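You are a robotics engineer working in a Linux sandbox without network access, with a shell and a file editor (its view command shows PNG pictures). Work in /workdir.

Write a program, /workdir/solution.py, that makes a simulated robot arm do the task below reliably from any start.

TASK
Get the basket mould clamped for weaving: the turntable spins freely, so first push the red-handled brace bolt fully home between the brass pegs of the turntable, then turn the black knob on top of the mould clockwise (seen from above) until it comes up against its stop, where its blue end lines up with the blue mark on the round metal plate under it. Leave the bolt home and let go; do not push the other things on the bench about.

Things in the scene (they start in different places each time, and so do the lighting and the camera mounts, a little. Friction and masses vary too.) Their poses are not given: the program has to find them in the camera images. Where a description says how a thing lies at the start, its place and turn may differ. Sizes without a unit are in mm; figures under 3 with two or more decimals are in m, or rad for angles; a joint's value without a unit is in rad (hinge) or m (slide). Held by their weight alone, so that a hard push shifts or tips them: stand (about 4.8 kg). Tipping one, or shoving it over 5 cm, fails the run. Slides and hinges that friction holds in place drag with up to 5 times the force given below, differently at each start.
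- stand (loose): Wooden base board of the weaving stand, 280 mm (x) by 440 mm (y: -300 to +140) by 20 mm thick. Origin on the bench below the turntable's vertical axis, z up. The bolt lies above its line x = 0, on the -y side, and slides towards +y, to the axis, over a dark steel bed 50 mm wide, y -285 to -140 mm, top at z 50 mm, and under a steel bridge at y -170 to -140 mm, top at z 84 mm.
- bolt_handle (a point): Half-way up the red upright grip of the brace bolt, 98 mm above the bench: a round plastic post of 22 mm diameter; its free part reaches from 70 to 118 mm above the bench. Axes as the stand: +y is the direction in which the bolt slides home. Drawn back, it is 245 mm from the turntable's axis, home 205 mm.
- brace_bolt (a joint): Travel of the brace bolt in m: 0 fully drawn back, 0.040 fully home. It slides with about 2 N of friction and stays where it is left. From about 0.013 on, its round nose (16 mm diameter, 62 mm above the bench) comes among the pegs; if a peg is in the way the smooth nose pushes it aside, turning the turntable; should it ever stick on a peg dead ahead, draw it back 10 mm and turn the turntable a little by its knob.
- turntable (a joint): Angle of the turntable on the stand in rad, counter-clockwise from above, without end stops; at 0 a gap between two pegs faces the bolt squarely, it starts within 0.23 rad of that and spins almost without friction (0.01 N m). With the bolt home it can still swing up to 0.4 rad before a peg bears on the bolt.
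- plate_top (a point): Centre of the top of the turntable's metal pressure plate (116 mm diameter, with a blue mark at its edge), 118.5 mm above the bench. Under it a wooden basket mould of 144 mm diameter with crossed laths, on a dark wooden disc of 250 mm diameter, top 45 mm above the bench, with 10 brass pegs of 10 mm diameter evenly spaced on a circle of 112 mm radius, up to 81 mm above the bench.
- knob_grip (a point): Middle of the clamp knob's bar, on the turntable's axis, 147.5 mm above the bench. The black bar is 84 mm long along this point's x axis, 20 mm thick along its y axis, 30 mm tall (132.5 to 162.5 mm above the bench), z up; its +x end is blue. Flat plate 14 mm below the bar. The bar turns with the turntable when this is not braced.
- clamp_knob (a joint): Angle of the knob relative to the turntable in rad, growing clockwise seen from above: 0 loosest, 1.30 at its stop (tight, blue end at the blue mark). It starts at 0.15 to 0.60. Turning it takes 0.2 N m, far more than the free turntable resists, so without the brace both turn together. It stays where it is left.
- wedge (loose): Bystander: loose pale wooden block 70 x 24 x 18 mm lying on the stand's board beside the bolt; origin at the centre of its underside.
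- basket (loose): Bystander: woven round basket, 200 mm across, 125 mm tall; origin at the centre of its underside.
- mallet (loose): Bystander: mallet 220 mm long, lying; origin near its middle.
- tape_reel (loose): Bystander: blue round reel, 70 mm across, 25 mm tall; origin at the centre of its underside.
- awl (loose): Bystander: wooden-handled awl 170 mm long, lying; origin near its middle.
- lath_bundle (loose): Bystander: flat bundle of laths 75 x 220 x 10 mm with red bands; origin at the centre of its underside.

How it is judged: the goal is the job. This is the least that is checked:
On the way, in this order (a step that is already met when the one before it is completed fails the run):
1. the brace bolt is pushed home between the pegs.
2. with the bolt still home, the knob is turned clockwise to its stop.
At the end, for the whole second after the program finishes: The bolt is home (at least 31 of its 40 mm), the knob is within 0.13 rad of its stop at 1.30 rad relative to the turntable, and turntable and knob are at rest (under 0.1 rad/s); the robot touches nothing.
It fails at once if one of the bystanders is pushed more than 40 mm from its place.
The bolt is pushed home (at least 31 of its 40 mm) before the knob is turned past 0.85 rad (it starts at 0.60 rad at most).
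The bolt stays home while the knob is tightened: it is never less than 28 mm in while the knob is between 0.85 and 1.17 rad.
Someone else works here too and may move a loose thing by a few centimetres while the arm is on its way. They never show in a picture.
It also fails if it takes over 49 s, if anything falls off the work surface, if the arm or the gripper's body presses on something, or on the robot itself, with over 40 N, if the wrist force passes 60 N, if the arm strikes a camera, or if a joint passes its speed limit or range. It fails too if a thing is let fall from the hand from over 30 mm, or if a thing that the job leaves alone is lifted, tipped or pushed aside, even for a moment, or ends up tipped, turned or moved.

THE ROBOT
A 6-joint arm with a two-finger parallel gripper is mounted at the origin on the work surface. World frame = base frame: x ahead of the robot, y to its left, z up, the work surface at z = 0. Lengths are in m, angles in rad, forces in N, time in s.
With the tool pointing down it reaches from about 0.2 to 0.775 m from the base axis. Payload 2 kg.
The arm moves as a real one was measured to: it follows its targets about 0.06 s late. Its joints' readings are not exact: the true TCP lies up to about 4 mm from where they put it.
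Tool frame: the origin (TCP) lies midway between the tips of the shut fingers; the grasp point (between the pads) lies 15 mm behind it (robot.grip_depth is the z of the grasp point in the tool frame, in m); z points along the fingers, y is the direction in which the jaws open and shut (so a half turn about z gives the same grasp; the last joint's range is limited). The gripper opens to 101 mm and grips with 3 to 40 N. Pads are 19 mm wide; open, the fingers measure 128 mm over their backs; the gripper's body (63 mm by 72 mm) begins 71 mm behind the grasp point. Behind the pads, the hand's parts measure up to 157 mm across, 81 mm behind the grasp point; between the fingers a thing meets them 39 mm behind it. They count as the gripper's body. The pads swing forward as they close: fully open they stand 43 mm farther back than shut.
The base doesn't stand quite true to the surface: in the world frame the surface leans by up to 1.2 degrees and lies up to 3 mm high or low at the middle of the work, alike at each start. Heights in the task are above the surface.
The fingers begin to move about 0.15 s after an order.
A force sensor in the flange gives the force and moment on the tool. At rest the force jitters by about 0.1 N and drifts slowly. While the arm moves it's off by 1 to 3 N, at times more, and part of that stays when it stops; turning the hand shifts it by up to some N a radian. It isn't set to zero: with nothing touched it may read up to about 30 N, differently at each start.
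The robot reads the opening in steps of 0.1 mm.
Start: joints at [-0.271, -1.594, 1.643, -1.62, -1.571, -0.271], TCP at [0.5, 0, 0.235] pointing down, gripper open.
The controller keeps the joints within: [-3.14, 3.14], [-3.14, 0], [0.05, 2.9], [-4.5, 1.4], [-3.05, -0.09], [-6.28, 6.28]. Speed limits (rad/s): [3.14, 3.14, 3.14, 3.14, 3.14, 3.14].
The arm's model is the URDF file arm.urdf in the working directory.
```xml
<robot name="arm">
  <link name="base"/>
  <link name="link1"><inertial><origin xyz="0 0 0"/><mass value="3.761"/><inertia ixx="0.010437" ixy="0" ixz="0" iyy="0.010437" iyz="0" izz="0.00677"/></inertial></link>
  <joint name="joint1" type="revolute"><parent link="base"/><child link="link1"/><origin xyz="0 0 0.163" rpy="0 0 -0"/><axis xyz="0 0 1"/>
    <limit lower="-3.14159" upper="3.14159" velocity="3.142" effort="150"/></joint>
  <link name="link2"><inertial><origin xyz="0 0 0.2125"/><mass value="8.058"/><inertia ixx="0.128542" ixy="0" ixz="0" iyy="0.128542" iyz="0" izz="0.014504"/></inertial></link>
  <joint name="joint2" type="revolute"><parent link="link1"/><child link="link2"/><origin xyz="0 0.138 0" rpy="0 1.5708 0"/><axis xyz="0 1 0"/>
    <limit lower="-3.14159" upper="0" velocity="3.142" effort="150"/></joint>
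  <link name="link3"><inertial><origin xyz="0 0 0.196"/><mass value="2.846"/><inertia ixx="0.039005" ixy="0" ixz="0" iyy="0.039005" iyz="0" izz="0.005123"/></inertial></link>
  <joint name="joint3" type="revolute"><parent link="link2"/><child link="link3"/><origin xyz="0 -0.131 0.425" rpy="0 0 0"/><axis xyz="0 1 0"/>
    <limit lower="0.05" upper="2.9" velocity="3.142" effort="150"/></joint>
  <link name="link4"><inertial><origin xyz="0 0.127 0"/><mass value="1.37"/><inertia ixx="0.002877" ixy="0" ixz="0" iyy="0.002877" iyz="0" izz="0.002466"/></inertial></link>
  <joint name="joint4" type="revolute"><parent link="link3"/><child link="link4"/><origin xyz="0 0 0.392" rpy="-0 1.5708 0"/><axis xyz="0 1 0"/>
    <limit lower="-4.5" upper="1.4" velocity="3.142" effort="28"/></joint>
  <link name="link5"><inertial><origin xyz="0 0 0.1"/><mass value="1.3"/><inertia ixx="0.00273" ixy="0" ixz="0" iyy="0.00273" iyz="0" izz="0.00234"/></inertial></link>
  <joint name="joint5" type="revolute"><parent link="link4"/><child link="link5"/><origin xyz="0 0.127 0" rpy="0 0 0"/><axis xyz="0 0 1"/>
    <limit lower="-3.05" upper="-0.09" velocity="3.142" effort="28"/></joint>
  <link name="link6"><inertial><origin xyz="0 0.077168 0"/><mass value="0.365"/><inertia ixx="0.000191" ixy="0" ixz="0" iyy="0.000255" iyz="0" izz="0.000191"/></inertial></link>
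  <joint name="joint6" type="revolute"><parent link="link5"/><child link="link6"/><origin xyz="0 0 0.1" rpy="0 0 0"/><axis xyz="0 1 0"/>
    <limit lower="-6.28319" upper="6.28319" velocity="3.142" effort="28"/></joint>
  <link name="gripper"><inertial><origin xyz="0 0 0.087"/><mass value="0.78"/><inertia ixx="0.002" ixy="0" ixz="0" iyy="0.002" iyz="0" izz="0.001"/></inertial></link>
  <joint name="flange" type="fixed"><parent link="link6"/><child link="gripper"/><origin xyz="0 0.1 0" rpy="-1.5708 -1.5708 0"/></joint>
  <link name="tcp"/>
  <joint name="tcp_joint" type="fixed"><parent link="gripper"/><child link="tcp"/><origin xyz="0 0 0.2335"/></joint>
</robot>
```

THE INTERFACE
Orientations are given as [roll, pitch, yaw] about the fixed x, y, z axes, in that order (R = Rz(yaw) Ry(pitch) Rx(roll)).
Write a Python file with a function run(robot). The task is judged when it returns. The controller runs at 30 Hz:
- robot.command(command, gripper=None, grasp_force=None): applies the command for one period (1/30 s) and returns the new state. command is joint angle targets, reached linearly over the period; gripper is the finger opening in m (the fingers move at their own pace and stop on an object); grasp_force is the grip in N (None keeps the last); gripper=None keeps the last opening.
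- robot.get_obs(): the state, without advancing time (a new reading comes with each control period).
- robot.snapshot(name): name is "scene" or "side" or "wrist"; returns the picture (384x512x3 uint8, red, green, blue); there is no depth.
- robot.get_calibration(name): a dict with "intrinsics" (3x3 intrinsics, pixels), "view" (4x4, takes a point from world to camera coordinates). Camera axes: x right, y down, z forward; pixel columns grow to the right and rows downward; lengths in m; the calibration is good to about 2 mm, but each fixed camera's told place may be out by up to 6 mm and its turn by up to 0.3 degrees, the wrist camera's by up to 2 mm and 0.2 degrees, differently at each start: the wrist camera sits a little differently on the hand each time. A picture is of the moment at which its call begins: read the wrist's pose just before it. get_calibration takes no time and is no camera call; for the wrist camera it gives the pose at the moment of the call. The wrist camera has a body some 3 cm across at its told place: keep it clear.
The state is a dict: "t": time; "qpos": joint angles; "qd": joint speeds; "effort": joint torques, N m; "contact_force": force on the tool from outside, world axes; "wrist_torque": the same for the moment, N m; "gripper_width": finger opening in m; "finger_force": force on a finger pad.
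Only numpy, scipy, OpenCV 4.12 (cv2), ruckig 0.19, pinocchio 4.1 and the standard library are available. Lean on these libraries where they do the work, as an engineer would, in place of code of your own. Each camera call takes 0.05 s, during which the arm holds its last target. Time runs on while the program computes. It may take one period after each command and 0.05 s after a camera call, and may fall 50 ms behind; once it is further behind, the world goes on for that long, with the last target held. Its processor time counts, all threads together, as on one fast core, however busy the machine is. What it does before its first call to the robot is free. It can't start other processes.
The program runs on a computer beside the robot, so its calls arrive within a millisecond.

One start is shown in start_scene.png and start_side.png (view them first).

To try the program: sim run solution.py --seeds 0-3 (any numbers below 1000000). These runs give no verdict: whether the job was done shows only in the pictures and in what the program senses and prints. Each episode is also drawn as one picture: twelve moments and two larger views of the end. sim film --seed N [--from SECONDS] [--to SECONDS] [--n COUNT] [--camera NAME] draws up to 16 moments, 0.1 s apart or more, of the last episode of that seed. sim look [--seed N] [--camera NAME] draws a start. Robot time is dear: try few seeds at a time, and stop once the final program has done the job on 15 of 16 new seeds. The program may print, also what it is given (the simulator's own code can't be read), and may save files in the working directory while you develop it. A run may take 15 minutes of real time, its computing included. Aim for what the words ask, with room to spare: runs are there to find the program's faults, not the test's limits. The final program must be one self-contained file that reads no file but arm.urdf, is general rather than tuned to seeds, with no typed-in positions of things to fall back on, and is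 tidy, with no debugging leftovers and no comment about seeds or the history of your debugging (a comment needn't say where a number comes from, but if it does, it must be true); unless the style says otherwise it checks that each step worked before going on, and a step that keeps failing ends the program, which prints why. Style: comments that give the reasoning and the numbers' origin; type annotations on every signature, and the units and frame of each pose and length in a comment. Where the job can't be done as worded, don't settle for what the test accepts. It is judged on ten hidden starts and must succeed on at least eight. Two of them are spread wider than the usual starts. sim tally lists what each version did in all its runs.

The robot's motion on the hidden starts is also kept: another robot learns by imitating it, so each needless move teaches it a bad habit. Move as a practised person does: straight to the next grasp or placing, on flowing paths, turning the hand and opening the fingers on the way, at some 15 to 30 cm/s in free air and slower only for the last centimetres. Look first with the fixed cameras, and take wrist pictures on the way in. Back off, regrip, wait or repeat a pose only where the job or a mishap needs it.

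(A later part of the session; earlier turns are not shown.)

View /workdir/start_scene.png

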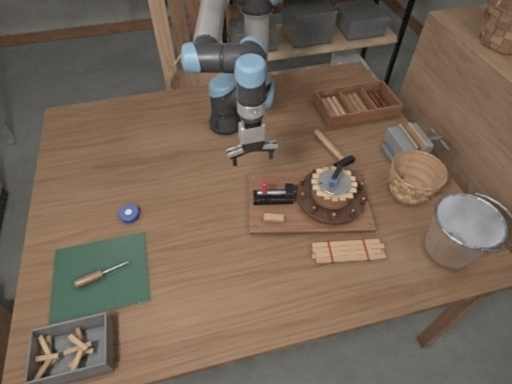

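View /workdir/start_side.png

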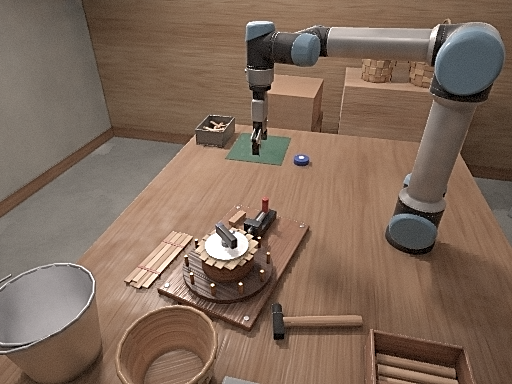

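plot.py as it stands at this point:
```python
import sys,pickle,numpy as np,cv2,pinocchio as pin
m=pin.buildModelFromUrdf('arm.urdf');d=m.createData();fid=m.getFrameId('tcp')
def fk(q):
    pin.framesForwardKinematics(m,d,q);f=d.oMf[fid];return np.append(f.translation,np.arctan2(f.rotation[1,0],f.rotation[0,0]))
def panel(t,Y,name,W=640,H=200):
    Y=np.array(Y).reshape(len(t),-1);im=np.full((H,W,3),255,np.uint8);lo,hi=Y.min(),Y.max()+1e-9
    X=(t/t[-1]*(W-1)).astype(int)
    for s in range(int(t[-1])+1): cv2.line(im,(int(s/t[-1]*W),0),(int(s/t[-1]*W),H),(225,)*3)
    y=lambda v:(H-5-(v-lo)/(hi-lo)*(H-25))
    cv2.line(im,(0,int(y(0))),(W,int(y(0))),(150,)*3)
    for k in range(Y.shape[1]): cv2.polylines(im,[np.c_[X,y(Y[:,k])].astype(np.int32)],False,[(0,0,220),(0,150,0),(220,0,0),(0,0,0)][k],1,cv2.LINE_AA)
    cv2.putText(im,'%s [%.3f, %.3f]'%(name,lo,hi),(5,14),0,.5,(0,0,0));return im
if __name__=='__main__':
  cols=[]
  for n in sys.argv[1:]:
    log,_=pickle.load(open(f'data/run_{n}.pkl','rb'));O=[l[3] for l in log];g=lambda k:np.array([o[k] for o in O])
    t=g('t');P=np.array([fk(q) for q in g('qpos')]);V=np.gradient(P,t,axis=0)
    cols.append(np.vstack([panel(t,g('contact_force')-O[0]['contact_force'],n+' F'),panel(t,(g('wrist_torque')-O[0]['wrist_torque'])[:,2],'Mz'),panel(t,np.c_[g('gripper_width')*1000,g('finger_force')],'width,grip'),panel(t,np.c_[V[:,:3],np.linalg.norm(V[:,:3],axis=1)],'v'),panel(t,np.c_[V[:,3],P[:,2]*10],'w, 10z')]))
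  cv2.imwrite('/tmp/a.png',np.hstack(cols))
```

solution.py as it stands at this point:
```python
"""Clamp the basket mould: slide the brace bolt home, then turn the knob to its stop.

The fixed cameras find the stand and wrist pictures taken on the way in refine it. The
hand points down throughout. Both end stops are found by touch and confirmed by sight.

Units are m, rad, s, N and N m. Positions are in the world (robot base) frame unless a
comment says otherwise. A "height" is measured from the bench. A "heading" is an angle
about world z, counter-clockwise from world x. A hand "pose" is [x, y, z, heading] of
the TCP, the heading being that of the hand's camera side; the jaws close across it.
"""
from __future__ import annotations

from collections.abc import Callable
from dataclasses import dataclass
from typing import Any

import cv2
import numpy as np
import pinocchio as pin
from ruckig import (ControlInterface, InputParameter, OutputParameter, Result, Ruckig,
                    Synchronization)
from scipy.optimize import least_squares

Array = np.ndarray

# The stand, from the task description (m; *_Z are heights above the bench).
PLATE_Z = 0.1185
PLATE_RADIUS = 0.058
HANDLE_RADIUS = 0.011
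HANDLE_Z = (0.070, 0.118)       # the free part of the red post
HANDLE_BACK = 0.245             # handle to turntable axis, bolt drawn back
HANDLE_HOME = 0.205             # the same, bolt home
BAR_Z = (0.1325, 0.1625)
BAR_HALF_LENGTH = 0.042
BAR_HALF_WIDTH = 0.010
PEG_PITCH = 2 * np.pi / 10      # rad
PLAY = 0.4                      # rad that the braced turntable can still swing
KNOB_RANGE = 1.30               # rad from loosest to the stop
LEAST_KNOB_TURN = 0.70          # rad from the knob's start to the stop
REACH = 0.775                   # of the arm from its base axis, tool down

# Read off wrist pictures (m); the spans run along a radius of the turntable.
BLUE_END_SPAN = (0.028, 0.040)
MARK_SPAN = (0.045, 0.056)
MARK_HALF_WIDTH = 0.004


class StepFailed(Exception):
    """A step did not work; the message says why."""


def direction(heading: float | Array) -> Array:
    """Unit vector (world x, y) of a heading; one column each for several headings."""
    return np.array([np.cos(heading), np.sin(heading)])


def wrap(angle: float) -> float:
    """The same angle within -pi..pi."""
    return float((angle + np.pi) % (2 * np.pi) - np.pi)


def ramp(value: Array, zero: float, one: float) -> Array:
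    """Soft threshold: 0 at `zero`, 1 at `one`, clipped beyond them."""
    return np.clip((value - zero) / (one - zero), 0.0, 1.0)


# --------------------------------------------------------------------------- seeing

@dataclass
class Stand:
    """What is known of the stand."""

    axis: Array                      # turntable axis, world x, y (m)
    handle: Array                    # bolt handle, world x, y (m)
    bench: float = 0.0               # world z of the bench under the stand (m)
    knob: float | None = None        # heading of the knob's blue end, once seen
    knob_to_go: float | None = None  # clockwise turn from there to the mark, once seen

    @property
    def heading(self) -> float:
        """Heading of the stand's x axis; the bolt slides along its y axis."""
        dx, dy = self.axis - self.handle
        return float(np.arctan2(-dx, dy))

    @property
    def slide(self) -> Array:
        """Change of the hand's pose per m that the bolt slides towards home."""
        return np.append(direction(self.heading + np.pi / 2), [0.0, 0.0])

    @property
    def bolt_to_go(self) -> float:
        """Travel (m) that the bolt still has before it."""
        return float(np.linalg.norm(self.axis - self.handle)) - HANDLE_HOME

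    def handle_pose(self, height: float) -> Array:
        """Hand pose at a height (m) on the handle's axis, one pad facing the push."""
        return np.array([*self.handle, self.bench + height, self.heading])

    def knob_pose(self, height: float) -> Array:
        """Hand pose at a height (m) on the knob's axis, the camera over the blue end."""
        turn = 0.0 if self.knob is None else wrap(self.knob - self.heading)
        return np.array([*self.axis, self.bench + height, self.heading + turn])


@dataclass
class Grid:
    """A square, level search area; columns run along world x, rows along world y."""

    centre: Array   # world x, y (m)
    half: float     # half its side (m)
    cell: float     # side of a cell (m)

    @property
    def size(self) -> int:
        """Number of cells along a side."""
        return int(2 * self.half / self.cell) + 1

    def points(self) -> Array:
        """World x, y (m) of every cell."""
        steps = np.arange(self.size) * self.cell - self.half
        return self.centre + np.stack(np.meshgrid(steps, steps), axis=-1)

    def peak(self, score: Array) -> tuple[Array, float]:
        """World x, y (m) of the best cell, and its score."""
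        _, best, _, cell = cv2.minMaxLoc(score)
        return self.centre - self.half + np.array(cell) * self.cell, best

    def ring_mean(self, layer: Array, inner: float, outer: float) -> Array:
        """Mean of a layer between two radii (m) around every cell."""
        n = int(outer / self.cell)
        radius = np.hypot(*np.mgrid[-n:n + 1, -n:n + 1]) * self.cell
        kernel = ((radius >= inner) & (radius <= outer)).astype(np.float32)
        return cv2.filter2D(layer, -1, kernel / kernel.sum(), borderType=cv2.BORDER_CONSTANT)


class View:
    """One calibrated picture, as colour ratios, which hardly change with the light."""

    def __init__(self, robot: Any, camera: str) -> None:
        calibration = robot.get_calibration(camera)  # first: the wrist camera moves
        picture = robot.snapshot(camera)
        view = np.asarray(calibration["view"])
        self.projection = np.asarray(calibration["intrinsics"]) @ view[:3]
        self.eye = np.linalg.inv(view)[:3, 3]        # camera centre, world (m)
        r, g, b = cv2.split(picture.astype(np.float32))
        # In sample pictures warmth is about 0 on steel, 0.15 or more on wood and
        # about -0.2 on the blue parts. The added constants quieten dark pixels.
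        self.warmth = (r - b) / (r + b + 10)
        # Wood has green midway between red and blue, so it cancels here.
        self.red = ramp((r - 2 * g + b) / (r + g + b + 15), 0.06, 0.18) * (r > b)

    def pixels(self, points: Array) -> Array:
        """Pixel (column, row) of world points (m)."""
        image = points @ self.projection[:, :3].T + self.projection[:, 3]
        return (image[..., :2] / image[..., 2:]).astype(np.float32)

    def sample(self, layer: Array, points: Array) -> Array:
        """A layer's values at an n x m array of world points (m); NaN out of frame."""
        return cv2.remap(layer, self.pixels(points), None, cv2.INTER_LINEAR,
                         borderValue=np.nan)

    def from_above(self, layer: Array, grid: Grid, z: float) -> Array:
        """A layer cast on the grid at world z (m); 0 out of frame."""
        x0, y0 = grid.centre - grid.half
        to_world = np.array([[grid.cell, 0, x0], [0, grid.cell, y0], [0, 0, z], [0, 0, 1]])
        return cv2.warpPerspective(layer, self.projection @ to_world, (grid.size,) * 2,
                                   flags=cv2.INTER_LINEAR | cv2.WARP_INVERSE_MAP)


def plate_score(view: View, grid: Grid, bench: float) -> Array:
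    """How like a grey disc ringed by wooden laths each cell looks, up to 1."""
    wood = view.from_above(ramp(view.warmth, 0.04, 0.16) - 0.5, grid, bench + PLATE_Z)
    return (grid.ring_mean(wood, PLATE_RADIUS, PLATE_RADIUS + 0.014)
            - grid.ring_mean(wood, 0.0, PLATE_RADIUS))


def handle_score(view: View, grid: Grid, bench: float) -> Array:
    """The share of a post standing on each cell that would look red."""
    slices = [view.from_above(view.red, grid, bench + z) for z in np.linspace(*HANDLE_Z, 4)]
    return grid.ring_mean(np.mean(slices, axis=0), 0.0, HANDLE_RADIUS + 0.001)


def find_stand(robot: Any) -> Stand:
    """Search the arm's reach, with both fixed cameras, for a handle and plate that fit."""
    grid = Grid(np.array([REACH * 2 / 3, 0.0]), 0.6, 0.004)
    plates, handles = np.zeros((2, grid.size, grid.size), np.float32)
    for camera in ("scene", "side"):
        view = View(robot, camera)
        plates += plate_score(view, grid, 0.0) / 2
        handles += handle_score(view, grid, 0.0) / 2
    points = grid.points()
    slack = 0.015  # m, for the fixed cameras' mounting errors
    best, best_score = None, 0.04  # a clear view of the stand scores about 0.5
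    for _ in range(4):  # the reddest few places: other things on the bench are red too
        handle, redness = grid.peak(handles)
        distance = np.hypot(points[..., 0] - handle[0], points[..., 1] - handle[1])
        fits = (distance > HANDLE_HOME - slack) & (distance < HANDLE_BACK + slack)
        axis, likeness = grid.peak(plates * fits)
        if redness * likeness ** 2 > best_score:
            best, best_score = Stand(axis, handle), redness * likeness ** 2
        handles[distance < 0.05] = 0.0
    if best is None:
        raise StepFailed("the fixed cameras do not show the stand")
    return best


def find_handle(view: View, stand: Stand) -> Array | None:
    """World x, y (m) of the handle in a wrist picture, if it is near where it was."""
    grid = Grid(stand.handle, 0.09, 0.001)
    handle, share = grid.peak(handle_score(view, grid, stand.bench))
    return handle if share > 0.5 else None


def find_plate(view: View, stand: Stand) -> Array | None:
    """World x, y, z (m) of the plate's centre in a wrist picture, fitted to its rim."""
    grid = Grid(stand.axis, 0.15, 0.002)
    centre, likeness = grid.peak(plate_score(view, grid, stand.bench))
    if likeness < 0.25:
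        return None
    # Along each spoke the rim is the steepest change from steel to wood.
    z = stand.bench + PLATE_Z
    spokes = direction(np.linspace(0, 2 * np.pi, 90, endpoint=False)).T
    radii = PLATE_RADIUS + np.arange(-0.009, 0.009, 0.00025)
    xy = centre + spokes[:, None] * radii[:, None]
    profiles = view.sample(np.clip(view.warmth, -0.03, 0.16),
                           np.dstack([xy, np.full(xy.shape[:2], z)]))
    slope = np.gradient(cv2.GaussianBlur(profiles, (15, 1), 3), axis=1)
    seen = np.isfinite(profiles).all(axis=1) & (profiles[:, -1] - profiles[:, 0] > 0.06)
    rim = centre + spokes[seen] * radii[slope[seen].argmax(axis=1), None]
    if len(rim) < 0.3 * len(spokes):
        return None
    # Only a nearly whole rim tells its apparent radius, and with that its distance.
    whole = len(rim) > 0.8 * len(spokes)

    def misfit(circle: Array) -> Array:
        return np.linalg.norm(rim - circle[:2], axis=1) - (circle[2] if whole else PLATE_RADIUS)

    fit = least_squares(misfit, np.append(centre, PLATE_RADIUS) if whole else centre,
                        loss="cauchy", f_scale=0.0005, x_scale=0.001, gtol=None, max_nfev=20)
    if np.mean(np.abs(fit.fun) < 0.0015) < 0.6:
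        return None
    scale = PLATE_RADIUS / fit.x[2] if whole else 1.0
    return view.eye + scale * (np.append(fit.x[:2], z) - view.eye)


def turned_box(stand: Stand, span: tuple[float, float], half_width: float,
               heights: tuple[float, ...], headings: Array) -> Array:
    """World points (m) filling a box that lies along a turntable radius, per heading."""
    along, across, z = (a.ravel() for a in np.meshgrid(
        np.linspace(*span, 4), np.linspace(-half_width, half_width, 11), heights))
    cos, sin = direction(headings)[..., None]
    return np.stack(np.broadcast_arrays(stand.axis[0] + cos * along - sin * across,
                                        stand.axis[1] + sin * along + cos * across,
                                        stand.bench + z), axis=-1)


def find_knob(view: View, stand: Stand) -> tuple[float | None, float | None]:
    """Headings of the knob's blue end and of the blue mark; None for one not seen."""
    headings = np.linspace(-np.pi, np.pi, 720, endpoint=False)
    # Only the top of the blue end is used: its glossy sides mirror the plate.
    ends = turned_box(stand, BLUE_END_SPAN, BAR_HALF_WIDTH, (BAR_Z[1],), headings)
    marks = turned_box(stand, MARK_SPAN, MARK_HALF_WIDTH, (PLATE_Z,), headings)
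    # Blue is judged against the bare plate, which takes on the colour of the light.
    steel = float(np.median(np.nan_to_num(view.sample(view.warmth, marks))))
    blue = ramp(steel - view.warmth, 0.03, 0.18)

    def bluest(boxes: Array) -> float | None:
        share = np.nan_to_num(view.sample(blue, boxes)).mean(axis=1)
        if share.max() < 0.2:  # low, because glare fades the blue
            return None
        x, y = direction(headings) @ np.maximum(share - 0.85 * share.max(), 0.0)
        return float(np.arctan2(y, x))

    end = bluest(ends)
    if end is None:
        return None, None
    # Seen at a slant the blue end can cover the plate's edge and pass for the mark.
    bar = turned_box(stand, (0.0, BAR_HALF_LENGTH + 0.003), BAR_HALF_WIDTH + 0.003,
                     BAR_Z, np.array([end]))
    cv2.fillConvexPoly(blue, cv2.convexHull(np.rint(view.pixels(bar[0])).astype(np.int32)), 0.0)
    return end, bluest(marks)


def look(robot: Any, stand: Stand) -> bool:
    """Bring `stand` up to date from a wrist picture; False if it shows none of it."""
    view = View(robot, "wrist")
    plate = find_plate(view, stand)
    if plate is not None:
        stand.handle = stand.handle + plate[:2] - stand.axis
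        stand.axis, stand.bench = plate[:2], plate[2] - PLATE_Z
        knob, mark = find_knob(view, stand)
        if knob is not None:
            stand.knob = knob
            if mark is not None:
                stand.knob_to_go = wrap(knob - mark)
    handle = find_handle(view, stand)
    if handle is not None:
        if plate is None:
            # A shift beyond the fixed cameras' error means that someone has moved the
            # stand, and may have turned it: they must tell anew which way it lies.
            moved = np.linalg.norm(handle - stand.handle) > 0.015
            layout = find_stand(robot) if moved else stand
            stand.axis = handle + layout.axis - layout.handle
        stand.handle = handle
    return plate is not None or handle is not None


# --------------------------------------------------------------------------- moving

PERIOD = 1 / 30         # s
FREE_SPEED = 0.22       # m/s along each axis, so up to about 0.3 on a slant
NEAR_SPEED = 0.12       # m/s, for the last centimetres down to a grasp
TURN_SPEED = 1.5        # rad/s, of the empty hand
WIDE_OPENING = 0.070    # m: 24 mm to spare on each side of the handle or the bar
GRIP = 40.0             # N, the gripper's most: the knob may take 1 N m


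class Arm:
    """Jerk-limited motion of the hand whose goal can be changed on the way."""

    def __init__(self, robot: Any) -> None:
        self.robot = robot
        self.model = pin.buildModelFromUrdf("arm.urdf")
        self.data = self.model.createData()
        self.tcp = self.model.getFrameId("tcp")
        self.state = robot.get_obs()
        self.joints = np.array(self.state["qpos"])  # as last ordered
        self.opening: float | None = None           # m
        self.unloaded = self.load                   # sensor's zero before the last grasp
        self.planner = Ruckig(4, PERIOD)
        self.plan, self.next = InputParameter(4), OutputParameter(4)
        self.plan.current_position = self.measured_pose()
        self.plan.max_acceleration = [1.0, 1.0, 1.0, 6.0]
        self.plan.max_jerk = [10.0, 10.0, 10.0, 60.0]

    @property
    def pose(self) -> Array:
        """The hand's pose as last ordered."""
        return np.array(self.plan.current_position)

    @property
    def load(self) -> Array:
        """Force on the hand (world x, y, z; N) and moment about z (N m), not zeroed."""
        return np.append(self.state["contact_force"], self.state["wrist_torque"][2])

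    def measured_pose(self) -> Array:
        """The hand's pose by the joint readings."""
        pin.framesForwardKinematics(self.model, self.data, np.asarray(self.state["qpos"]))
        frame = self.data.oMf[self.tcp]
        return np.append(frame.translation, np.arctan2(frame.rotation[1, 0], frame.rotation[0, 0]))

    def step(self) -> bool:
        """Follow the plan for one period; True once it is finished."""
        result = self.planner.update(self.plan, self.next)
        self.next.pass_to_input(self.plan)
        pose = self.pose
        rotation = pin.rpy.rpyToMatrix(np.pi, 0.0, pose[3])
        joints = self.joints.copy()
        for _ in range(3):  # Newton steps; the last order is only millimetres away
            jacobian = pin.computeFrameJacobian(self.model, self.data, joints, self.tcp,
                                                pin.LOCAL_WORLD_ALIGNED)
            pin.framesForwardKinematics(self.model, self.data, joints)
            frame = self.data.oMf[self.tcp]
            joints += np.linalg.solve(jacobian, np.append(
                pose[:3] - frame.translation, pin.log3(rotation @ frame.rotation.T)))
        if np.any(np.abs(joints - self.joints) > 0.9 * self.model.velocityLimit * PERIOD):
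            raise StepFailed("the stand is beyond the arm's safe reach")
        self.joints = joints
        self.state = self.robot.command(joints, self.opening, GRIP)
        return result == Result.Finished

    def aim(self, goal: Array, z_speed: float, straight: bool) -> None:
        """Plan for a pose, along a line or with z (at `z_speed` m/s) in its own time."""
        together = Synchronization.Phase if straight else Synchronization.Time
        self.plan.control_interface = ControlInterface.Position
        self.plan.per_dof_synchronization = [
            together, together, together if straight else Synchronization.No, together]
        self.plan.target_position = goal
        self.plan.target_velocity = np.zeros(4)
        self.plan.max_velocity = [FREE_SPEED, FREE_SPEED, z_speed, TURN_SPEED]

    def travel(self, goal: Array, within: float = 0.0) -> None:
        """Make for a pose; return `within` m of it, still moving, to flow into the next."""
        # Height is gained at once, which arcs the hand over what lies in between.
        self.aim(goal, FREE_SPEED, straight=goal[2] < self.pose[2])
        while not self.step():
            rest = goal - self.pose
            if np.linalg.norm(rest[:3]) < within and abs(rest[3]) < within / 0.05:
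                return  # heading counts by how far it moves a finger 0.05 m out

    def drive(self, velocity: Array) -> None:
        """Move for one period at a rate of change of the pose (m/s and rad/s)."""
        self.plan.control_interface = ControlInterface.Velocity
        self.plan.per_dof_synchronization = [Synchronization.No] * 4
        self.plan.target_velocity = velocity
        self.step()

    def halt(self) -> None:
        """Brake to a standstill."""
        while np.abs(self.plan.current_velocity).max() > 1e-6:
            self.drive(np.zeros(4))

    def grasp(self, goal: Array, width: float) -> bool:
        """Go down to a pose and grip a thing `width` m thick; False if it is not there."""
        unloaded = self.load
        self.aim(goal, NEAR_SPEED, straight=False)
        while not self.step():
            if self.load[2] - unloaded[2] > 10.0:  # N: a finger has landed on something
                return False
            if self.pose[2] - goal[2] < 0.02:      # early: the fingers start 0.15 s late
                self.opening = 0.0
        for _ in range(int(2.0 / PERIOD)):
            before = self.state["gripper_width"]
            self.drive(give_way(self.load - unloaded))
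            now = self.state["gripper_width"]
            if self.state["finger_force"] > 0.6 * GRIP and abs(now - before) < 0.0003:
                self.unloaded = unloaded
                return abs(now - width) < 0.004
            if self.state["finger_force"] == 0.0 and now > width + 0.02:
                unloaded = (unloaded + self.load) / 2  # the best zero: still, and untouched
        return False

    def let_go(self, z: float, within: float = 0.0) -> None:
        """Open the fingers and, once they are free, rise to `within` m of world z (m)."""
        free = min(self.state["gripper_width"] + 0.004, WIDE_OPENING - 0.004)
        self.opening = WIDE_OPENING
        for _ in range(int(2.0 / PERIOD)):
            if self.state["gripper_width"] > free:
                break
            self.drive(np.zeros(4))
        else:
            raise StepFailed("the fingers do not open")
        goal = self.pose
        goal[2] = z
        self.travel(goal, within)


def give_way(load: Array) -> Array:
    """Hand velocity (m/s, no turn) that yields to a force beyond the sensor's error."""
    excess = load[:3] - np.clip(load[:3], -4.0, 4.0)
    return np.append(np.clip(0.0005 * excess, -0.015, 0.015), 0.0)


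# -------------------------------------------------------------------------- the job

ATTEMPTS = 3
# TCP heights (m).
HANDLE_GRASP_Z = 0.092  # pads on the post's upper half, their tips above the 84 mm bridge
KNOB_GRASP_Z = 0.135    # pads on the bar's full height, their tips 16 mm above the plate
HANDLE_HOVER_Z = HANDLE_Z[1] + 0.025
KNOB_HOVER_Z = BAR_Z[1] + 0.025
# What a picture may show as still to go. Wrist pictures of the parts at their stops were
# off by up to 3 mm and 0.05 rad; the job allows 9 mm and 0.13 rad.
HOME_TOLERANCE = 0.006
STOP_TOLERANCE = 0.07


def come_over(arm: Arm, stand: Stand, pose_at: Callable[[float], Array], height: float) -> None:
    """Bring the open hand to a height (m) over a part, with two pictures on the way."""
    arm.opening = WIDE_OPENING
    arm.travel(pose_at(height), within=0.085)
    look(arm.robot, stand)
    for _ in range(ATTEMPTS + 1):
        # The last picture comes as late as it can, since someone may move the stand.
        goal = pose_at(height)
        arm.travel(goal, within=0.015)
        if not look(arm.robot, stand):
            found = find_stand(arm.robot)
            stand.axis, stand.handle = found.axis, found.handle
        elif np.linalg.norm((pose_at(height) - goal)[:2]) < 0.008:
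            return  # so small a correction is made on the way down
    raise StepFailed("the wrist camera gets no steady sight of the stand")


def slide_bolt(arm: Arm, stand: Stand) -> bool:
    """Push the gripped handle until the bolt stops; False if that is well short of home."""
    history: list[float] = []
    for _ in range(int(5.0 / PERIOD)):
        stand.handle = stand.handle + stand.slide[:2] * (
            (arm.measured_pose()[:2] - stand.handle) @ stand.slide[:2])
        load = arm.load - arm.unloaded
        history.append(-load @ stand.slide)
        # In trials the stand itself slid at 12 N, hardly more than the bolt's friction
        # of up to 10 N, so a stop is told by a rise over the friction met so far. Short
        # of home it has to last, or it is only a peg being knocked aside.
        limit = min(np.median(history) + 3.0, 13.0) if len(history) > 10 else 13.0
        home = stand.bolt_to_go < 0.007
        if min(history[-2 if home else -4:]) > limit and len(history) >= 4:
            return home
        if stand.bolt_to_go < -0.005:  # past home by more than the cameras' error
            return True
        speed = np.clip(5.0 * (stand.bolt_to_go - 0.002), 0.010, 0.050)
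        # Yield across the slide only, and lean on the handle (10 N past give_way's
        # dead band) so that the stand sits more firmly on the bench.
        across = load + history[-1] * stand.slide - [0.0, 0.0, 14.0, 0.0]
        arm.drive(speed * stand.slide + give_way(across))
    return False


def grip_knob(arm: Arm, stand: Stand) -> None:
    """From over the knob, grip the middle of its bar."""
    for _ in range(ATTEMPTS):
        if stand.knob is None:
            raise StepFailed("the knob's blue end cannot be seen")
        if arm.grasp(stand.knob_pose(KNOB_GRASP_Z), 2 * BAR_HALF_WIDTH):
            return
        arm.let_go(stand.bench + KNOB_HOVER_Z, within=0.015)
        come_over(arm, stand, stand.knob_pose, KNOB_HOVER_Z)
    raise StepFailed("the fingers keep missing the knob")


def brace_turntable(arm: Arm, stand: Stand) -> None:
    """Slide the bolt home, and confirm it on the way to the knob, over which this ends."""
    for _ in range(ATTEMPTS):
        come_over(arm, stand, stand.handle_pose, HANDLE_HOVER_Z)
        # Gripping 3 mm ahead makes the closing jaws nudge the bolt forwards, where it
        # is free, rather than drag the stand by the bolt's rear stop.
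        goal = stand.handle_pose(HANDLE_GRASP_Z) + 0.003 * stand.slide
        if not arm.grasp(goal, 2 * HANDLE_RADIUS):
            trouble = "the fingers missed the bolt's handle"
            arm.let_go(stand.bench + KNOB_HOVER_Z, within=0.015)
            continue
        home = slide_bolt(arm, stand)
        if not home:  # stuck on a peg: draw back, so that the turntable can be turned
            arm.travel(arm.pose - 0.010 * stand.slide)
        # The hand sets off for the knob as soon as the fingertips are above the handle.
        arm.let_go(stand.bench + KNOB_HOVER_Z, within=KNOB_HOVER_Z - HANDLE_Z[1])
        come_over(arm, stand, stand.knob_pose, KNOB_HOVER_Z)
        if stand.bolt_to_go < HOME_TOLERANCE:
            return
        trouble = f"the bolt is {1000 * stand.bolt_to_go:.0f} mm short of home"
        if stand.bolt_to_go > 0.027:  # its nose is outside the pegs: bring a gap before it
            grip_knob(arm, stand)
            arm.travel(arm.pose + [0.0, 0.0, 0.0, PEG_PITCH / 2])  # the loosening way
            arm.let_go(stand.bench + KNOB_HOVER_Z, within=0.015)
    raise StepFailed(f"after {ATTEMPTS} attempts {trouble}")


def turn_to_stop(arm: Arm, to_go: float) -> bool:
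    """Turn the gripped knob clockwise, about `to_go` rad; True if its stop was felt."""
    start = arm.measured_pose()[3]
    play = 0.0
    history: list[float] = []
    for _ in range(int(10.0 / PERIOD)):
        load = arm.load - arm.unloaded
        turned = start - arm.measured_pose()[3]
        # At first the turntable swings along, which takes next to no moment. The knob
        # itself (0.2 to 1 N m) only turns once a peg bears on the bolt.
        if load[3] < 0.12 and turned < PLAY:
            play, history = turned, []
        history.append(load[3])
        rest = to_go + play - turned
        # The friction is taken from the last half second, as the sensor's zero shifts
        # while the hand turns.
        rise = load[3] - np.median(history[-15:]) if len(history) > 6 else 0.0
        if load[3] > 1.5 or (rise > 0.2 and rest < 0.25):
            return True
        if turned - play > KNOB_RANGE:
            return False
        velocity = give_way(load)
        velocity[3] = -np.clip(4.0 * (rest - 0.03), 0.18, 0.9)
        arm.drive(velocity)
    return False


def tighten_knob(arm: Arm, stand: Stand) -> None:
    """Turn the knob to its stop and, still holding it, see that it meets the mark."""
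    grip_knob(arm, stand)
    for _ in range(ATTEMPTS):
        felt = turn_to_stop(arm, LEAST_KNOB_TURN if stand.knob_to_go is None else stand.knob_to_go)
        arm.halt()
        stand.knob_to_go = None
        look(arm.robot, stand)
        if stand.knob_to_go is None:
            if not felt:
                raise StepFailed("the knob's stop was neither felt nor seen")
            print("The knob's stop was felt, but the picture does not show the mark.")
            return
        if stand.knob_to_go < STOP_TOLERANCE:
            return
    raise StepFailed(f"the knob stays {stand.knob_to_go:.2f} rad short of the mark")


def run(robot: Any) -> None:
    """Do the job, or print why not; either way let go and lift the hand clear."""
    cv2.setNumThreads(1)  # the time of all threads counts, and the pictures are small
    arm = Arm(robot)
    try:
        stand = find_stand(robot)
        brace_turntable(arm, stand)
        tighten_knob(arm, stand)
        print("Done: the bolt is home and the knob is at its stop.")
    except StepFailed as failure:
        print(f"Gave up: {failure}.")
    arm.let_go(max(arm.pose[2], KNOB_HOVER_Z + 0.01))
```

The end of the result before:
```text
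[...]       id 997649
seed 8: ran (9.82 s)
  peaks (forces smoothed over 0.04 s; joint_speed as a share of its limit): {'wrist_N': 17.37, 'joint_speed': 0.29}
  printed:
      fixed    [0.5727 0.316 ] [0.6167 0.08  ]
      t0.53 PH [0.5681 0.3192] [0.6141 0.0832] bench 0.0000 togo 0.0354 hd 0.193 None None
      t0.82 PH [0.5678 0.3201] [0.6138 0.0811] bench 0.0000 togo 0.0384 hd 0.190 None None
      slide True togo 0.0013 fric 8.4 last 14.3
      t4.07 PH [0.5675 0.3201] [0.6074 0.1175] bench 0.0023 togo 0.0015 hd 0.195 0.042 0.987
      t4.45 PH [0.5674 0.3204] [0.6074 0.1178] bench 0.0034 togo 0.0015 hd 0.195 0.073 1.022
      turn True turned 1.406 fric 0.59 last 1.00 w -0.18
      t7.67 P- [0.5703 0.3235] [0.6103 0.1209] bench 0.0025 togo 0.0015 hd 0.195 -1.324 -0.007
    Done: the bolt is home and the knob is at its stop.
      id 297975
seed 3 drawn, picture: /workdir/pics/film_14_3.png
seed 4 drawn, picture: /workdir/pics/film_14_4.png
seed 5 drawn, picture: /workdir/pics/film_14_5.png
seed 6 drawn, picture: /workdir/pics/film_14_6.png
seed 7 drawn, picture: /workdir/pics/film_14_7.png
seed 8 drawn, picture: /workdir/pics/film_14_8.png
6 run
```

```bash
cd /workdir; python3 plot.py 698982 955194 997649
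```

View /tmp/a.png

View /workdir/pics/film_14_8.png

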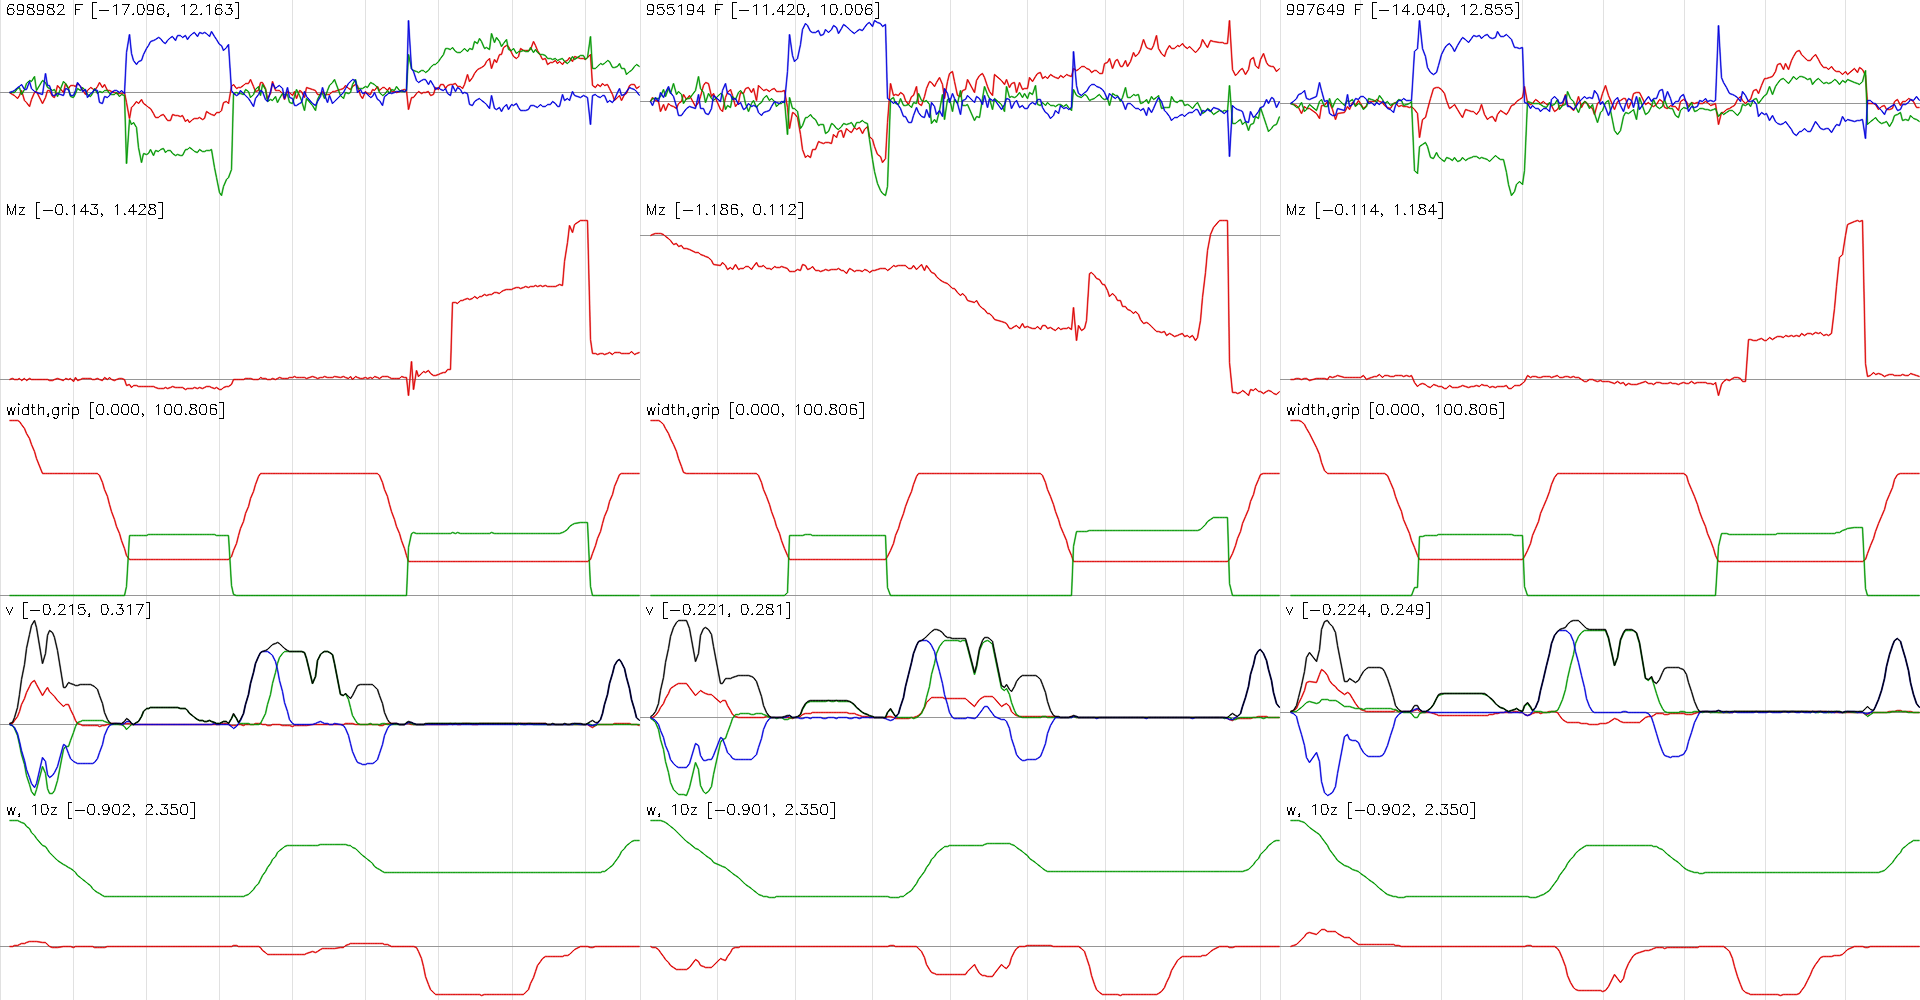

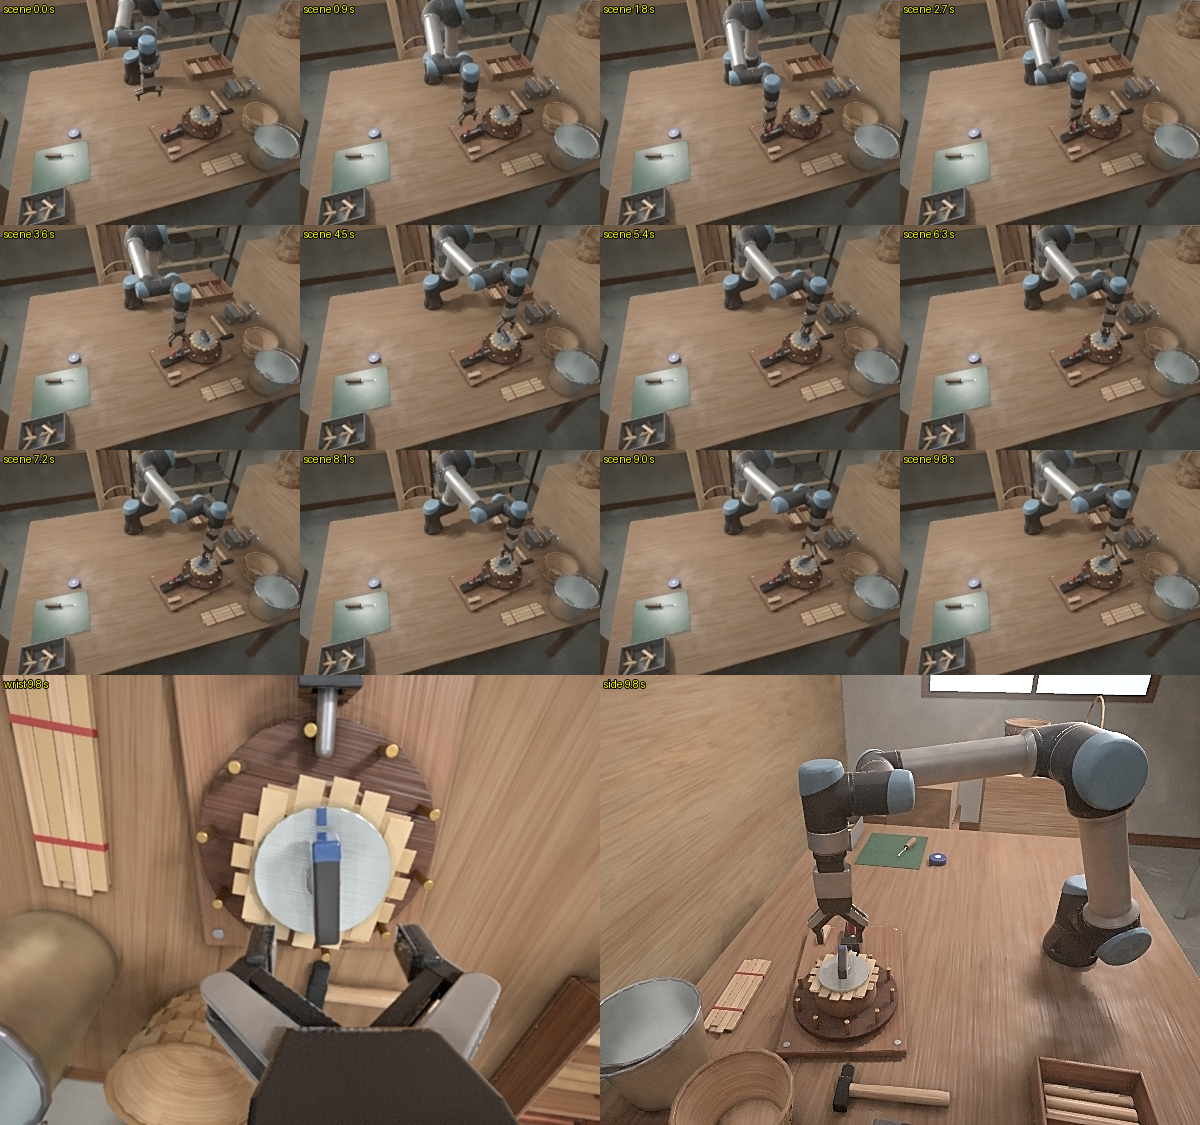

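```bash
cd /workdir; python3 - <<'E'
s=open('solution.py').read()
def rep(a,b):
    global s
    assert s.count(a)==1,a
    s=s.replace(a,b)
i=s.index("    start = arm.measured_pose()[3]");j=s.index("def tighten_knob")
s=s[:i]+'''    start = arm.measured_pose()[3]
    play = 0.0
    history: deque[tuple[float, float]] = deque(maxlen=4)  # turn and moment, last 0.1 s
    for _ in range(int(10.0 / PERIOD)):
        load = arm.load - arm.unloaded
        turned = wrap(start - arm.measured_pose()[3])
        history.append((turned, load[3]))
        # The sensor's zero shifts as the hand turns (in trials by up to 0.9 N m a
        # radian), so only sudden rises count. The first, by the knob's 0.2 N m or more,
        # is a peg coming to bear on the bolt; until then the turntable swings along.
        # The next one is the stop.
        if load[3] - history[0][1] > 0.15:
            if turned > min(PLAY + 0.15, to_go - 0.03):
                return True
            play = history[0][0]
        rest = to_go + play - turned
        if rest < -0.15:  # past the mark by more than a picture's error
            return False
        velocity = give_way(load)
        velocity[3] = -np.clip(4.0 * (rest - 0.03), 0.18, 0.9)  # rad/s: ease into the stop
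        arm.drive(velocity)
    return False


'''+s[j:]
rep("from collections.abc","from collections import deque\nfrom collections.abc")
rep("KNOB_RANGE = 1.30               # rad from loosest to the stop\n","")
rep("+ 3.0, 13.0) if len(history) > 10 else 13.0","+ 3.0, 14.0) if len(history) > 10 else 14.0  # N")
rep("0.010, 0.050)\n","0.010, 0.050)  # m/s: ease in\n")
rep("off by up to 3 mm and 0.05 rad","off by up to about 3 mm and 0.02 rad")
rep("Wrist pictures of the parts at their stops were\n# off","Wrist pictures of the parts at their stops were\n# off")
open('solution.py','w').write(s)
E
cat > t3.py <<'E'
import pickle,glob,numpy as np
from solution import *
class F:
    def __init__(s,p): s.p=p;s.i=0
    def get_calibration(s,n): return s.p[s.i][2]
    def snapshot(s,n): s.i+=1; return s.p[s.i-1][1]
for f in sorted(glob.glob('data/run_*')):
    _,pics=pickle.load(open(f,'rb'));r=F(pics);g=Grid(np.array([REACH*2/3,0]),.6,.004);V=[View(r,0),View(r,0)]
    P=sum(plate_score(v,g,0) for v in V)/2;H=sum(handle_score(v,g,0) for v in V)/2;o=[]
    for _ in range(4):
        h,a=g.peak(H);d=np.linalg.norm(g.points()-h,axis=2);x,b=g.peak(P*((d>.19)&(d<.26)));H[d<.05]=0;o.append('%.2f/%.2f=%.3f'%(a,b,a*b*b))
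    r.i=0;s=find_stand(r);w=[]
    for i in range(2,7):
        if pics[i][0]!='wrist':break
        r.i=i;v=View(r,0);g1=Grid(s.axis,.15,.002);g2=Grid(s.handle,.09,.001);w.append('%.2f,%.2f'%(g1.peak(plate_score(v,g1,s.bench))[1],g2.peak(handle_score(v,g2,s.bench))[1]));r.i=i;look(r,s)
    print(f[9:15],*o,'|',*w)
E
python3 t3.py
# fault 1: believed stand is 45 mm / 0.12 rad off until the last picture of each approach
cat solution.py rec.part > f1.py; cat >> f1.py <<'E'
_l2=look;_n=0
def look(r,s):
    global _n
    x=_l2(r,s);_n+=1
    if _n==1: s.handle=s.handle+[0.03,-0.035]; s.axis=s.axis+[0.0,-0.035]
    if _n==4: s.handle=s.handle+[-0.035,0.03]; s.axis=s.axis+[-0.035,0.03]
    return x
E
sim run f1.py --seeds 9
# fault 2: put a peg dead ahead first
cat solution.py rec.part > f2.py; cat >> f2.py <<'E'
_b=brace_turntable
def brace_turntable(a,s):
    come_over(a,s,s.knob_pose,KNOB_HOVER_Z); grip_knob(a,s)
    for k in range(2):
        look(a.robot,s); tt=s.knob-s.knob_to_go+1.3-s.heading; print('  turntable',tt)
        a.travel(a.pose+[0,0,0,PEG_PITCH/2-tt])
        for _ in range(5): a.drive(np.zeros(4))
    a.let_go(KNOB_HOVER_Z,0.015); print('  setup done'); _b(a,s)
E
sim run f2.py --seeds 10
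```

```text
104390 0.80/0.64=0.321 0.30/0.39=0.047 0.20/0.64=0.082 0.11/0.39=0.017 | 0.86,0.96 0.56,0.94 0.78,0.96 0.83,0.96 0.79,0.01
243237 0.69/0.53=0.197 0.22/0.30=0.020 0.20/0.53=0.058 0.16/0.06=0.001 | 0.80,0.93 0.51,0.89 0.84,0.91 0.86,0.93 0.81,0.00
297975 0.64/0.55=0.194 0.22/0.24=0.013 0.10/0.55=0.030 0.10/0.16=0.002 | 0.29,0.94 0.37,0.87 0.85,0.86 0.85,0.89 0.79,0.00
505165 0.74/0.55=0.220 0.29/0.02=0.000 0.29/0.55=0.086 0.24/0.32=0.025 | 0.76,0.95 0.52,0.91 0.63,0.92 0.82,0.95 0.77,0.02
583650 0.79/0.61=0.293 0.27/0.61=0.101 0.23/0.29=0.020 0.12/0.13=0.002 | 0.82,0.92 0.51,0.89 0.80,0.89 0.83,0.94 0.74,0.02
698982 0.59/0.55=0.177 0.22/0.55=0.067 0.20/0.34=0.023 0.12/0.02=0.000 | 0.88,0.87 0.54,0.84 0.84,0.88 0.80,0.90 0.81,0.00
955194 0.82/0.61=0.303 0.33/0.61=0.122 0.24/0.37=0.034 0.15/0.36=0.019 | 0.65,0.94 0.40,0.91 0.70,0.95 0.81,0.94 0.75,0.01
966998 0.78/0.51=0.203 0.27/0.01=0.000 0.25/0.51=0.066 0.24/0.27=0.018 | 0.69,0.95 0.47,0.91 0.71,0.92 0.78,0.96 0.64,0.00
997649 0.80/0.64=0.331 0.22/0.25=0.014 0.18/0.64=0.074 0.14/0.57=0.046 | 0.69,0.95 0.42,0.92 0.77,0.95 0.81,0.96 0.79,0.01
seed 9: ran (11.52 s)
  peaks (forces smoothed over 0.04 s; joint_speed as a share of its limit): {'wrist_N': 17.15, 'joint_speed': 0.55}
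  printed:
      fixed    [0.5767 0.02  ] [ 0.6047 -0.224 ]
      t0.97 PH [0.5806 0.0099] [ 0.6016 -0.2361] bench 0.0041 togo 0.0419 hd 0.085 None None
      fixed    [0.5767 0.02  ] [ 0.6047 -0.224 ]
      t1.52 -H [0.5726 0.0099] [ 0.6006 -0.2341] bench 0.0041 togo 0.0406 hd 0.114 None None
      t2.07 -H [0.5716 0.0109] [ 0.5996 -0.2331] bench 0.0041 togo 0.0406 hd 0.114 None None
      slide True togo -0.0001 fric 4.8 last 11.6
      t5.55 PH [0.5805 0.0118] [ 0.5978 -0.1937] bench 0.0050 togo 0.0013 hd 0.084 -0.370 0.800
      t6.10 PH [0.58   0.0124] [ 0.5993 -0.1851] bench 0.0050 togo -0.0065 hd 0.098 -0.334 0.845
      t6.52 PH [0.5809 0.0116] [ 0.6022 -0.185 ] bench 0.0048 togo -0.0073 hd 0.108 -0.351 0.826
      turn True turned 1.096 fric 0.65 last 0.83 w -0.18
      t9.37 P- [0.5815 0.0149] [ 0.6028 -0.1816] bench 0.0048 togo -0.0073 hd 0.108 -1.391 0.031
    Done: the bolt is home and the knob is at its stop.
      id 267823
seed 9 drawn, picture: /workdir/pics/film_15_9.png
1 run
seed 10: ran (13.75 s)
  peaks (forces smoothed over 0.04 s; joint_speed as a share of its limit): {'wrist_N': 15.61, 'joint_speed': 0.29}
  printed:
      fixed    [0.5247 0.036 ] [ 0.5367 -0.208 ]
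      t0.13 PH [0.5253 0.0293] [ 0.5343 -0.2157] bench 0.0038 togo 0.0402 hd 0.037 -0.132 1.014
      t0.52 PH [0.5254 0.0299] [ 0.5354 -0.2111] bench 0.0033 togo 0.0362 hd 0.041 -0.134 1.018
      t1.60 P- [0.5253 0.0307] [ 0.5353 -0.2103] bench 0.0036 togo 0.0362 hd 0.041 -0.127 1.023
      turntable 0.10894959476115822
      t2.32 P- [0.525  0.0298] [ 0.535  -0.2112] bench 0.0034 togo 0.0362 hd 0.041 0.085 1.035
      turntable 0.3082924172001798
      setup done
      t4.13 PH [0.5246 0.0288] [ 0.5336 -0.2162] bench 0.0029 togo 0.0402 hd 0.037 0.002 0.914
      t4.52 -H [0.5236 0.0288] [ 0.5326 -0.2162] bench 0.0029 togo 0.0402 hd 0.037 0.002 0.914
      slide True togo 0.0003 fric 4.6 last 11.3
      t7.90 PH [0.5251 0.0298] [ 0.5326 -0.1753] bench 0.0041 togo 0.0003 hd 0.037 0.395 0.884
      t8.35 PH [0.5249 0.0294] [ 0.5325 -0.1767] bench 0.0033 togo 0.0013 hd 0.037 0.502 1.010
      turn True turned 1.363 fric -0.26 last -0.33 w -0.18
      t11.60 P- [0.5274 0.0333] [ 0.535  -0.1728] bench 0.0030 togo 0.0013 hd 0.037 -0.826 0.016
    Done: the bolt is home and the knob is at its stop.
      id 694984
seed 10 drawn, picture: /workdir/pics/film_16_10.png
1 run
```

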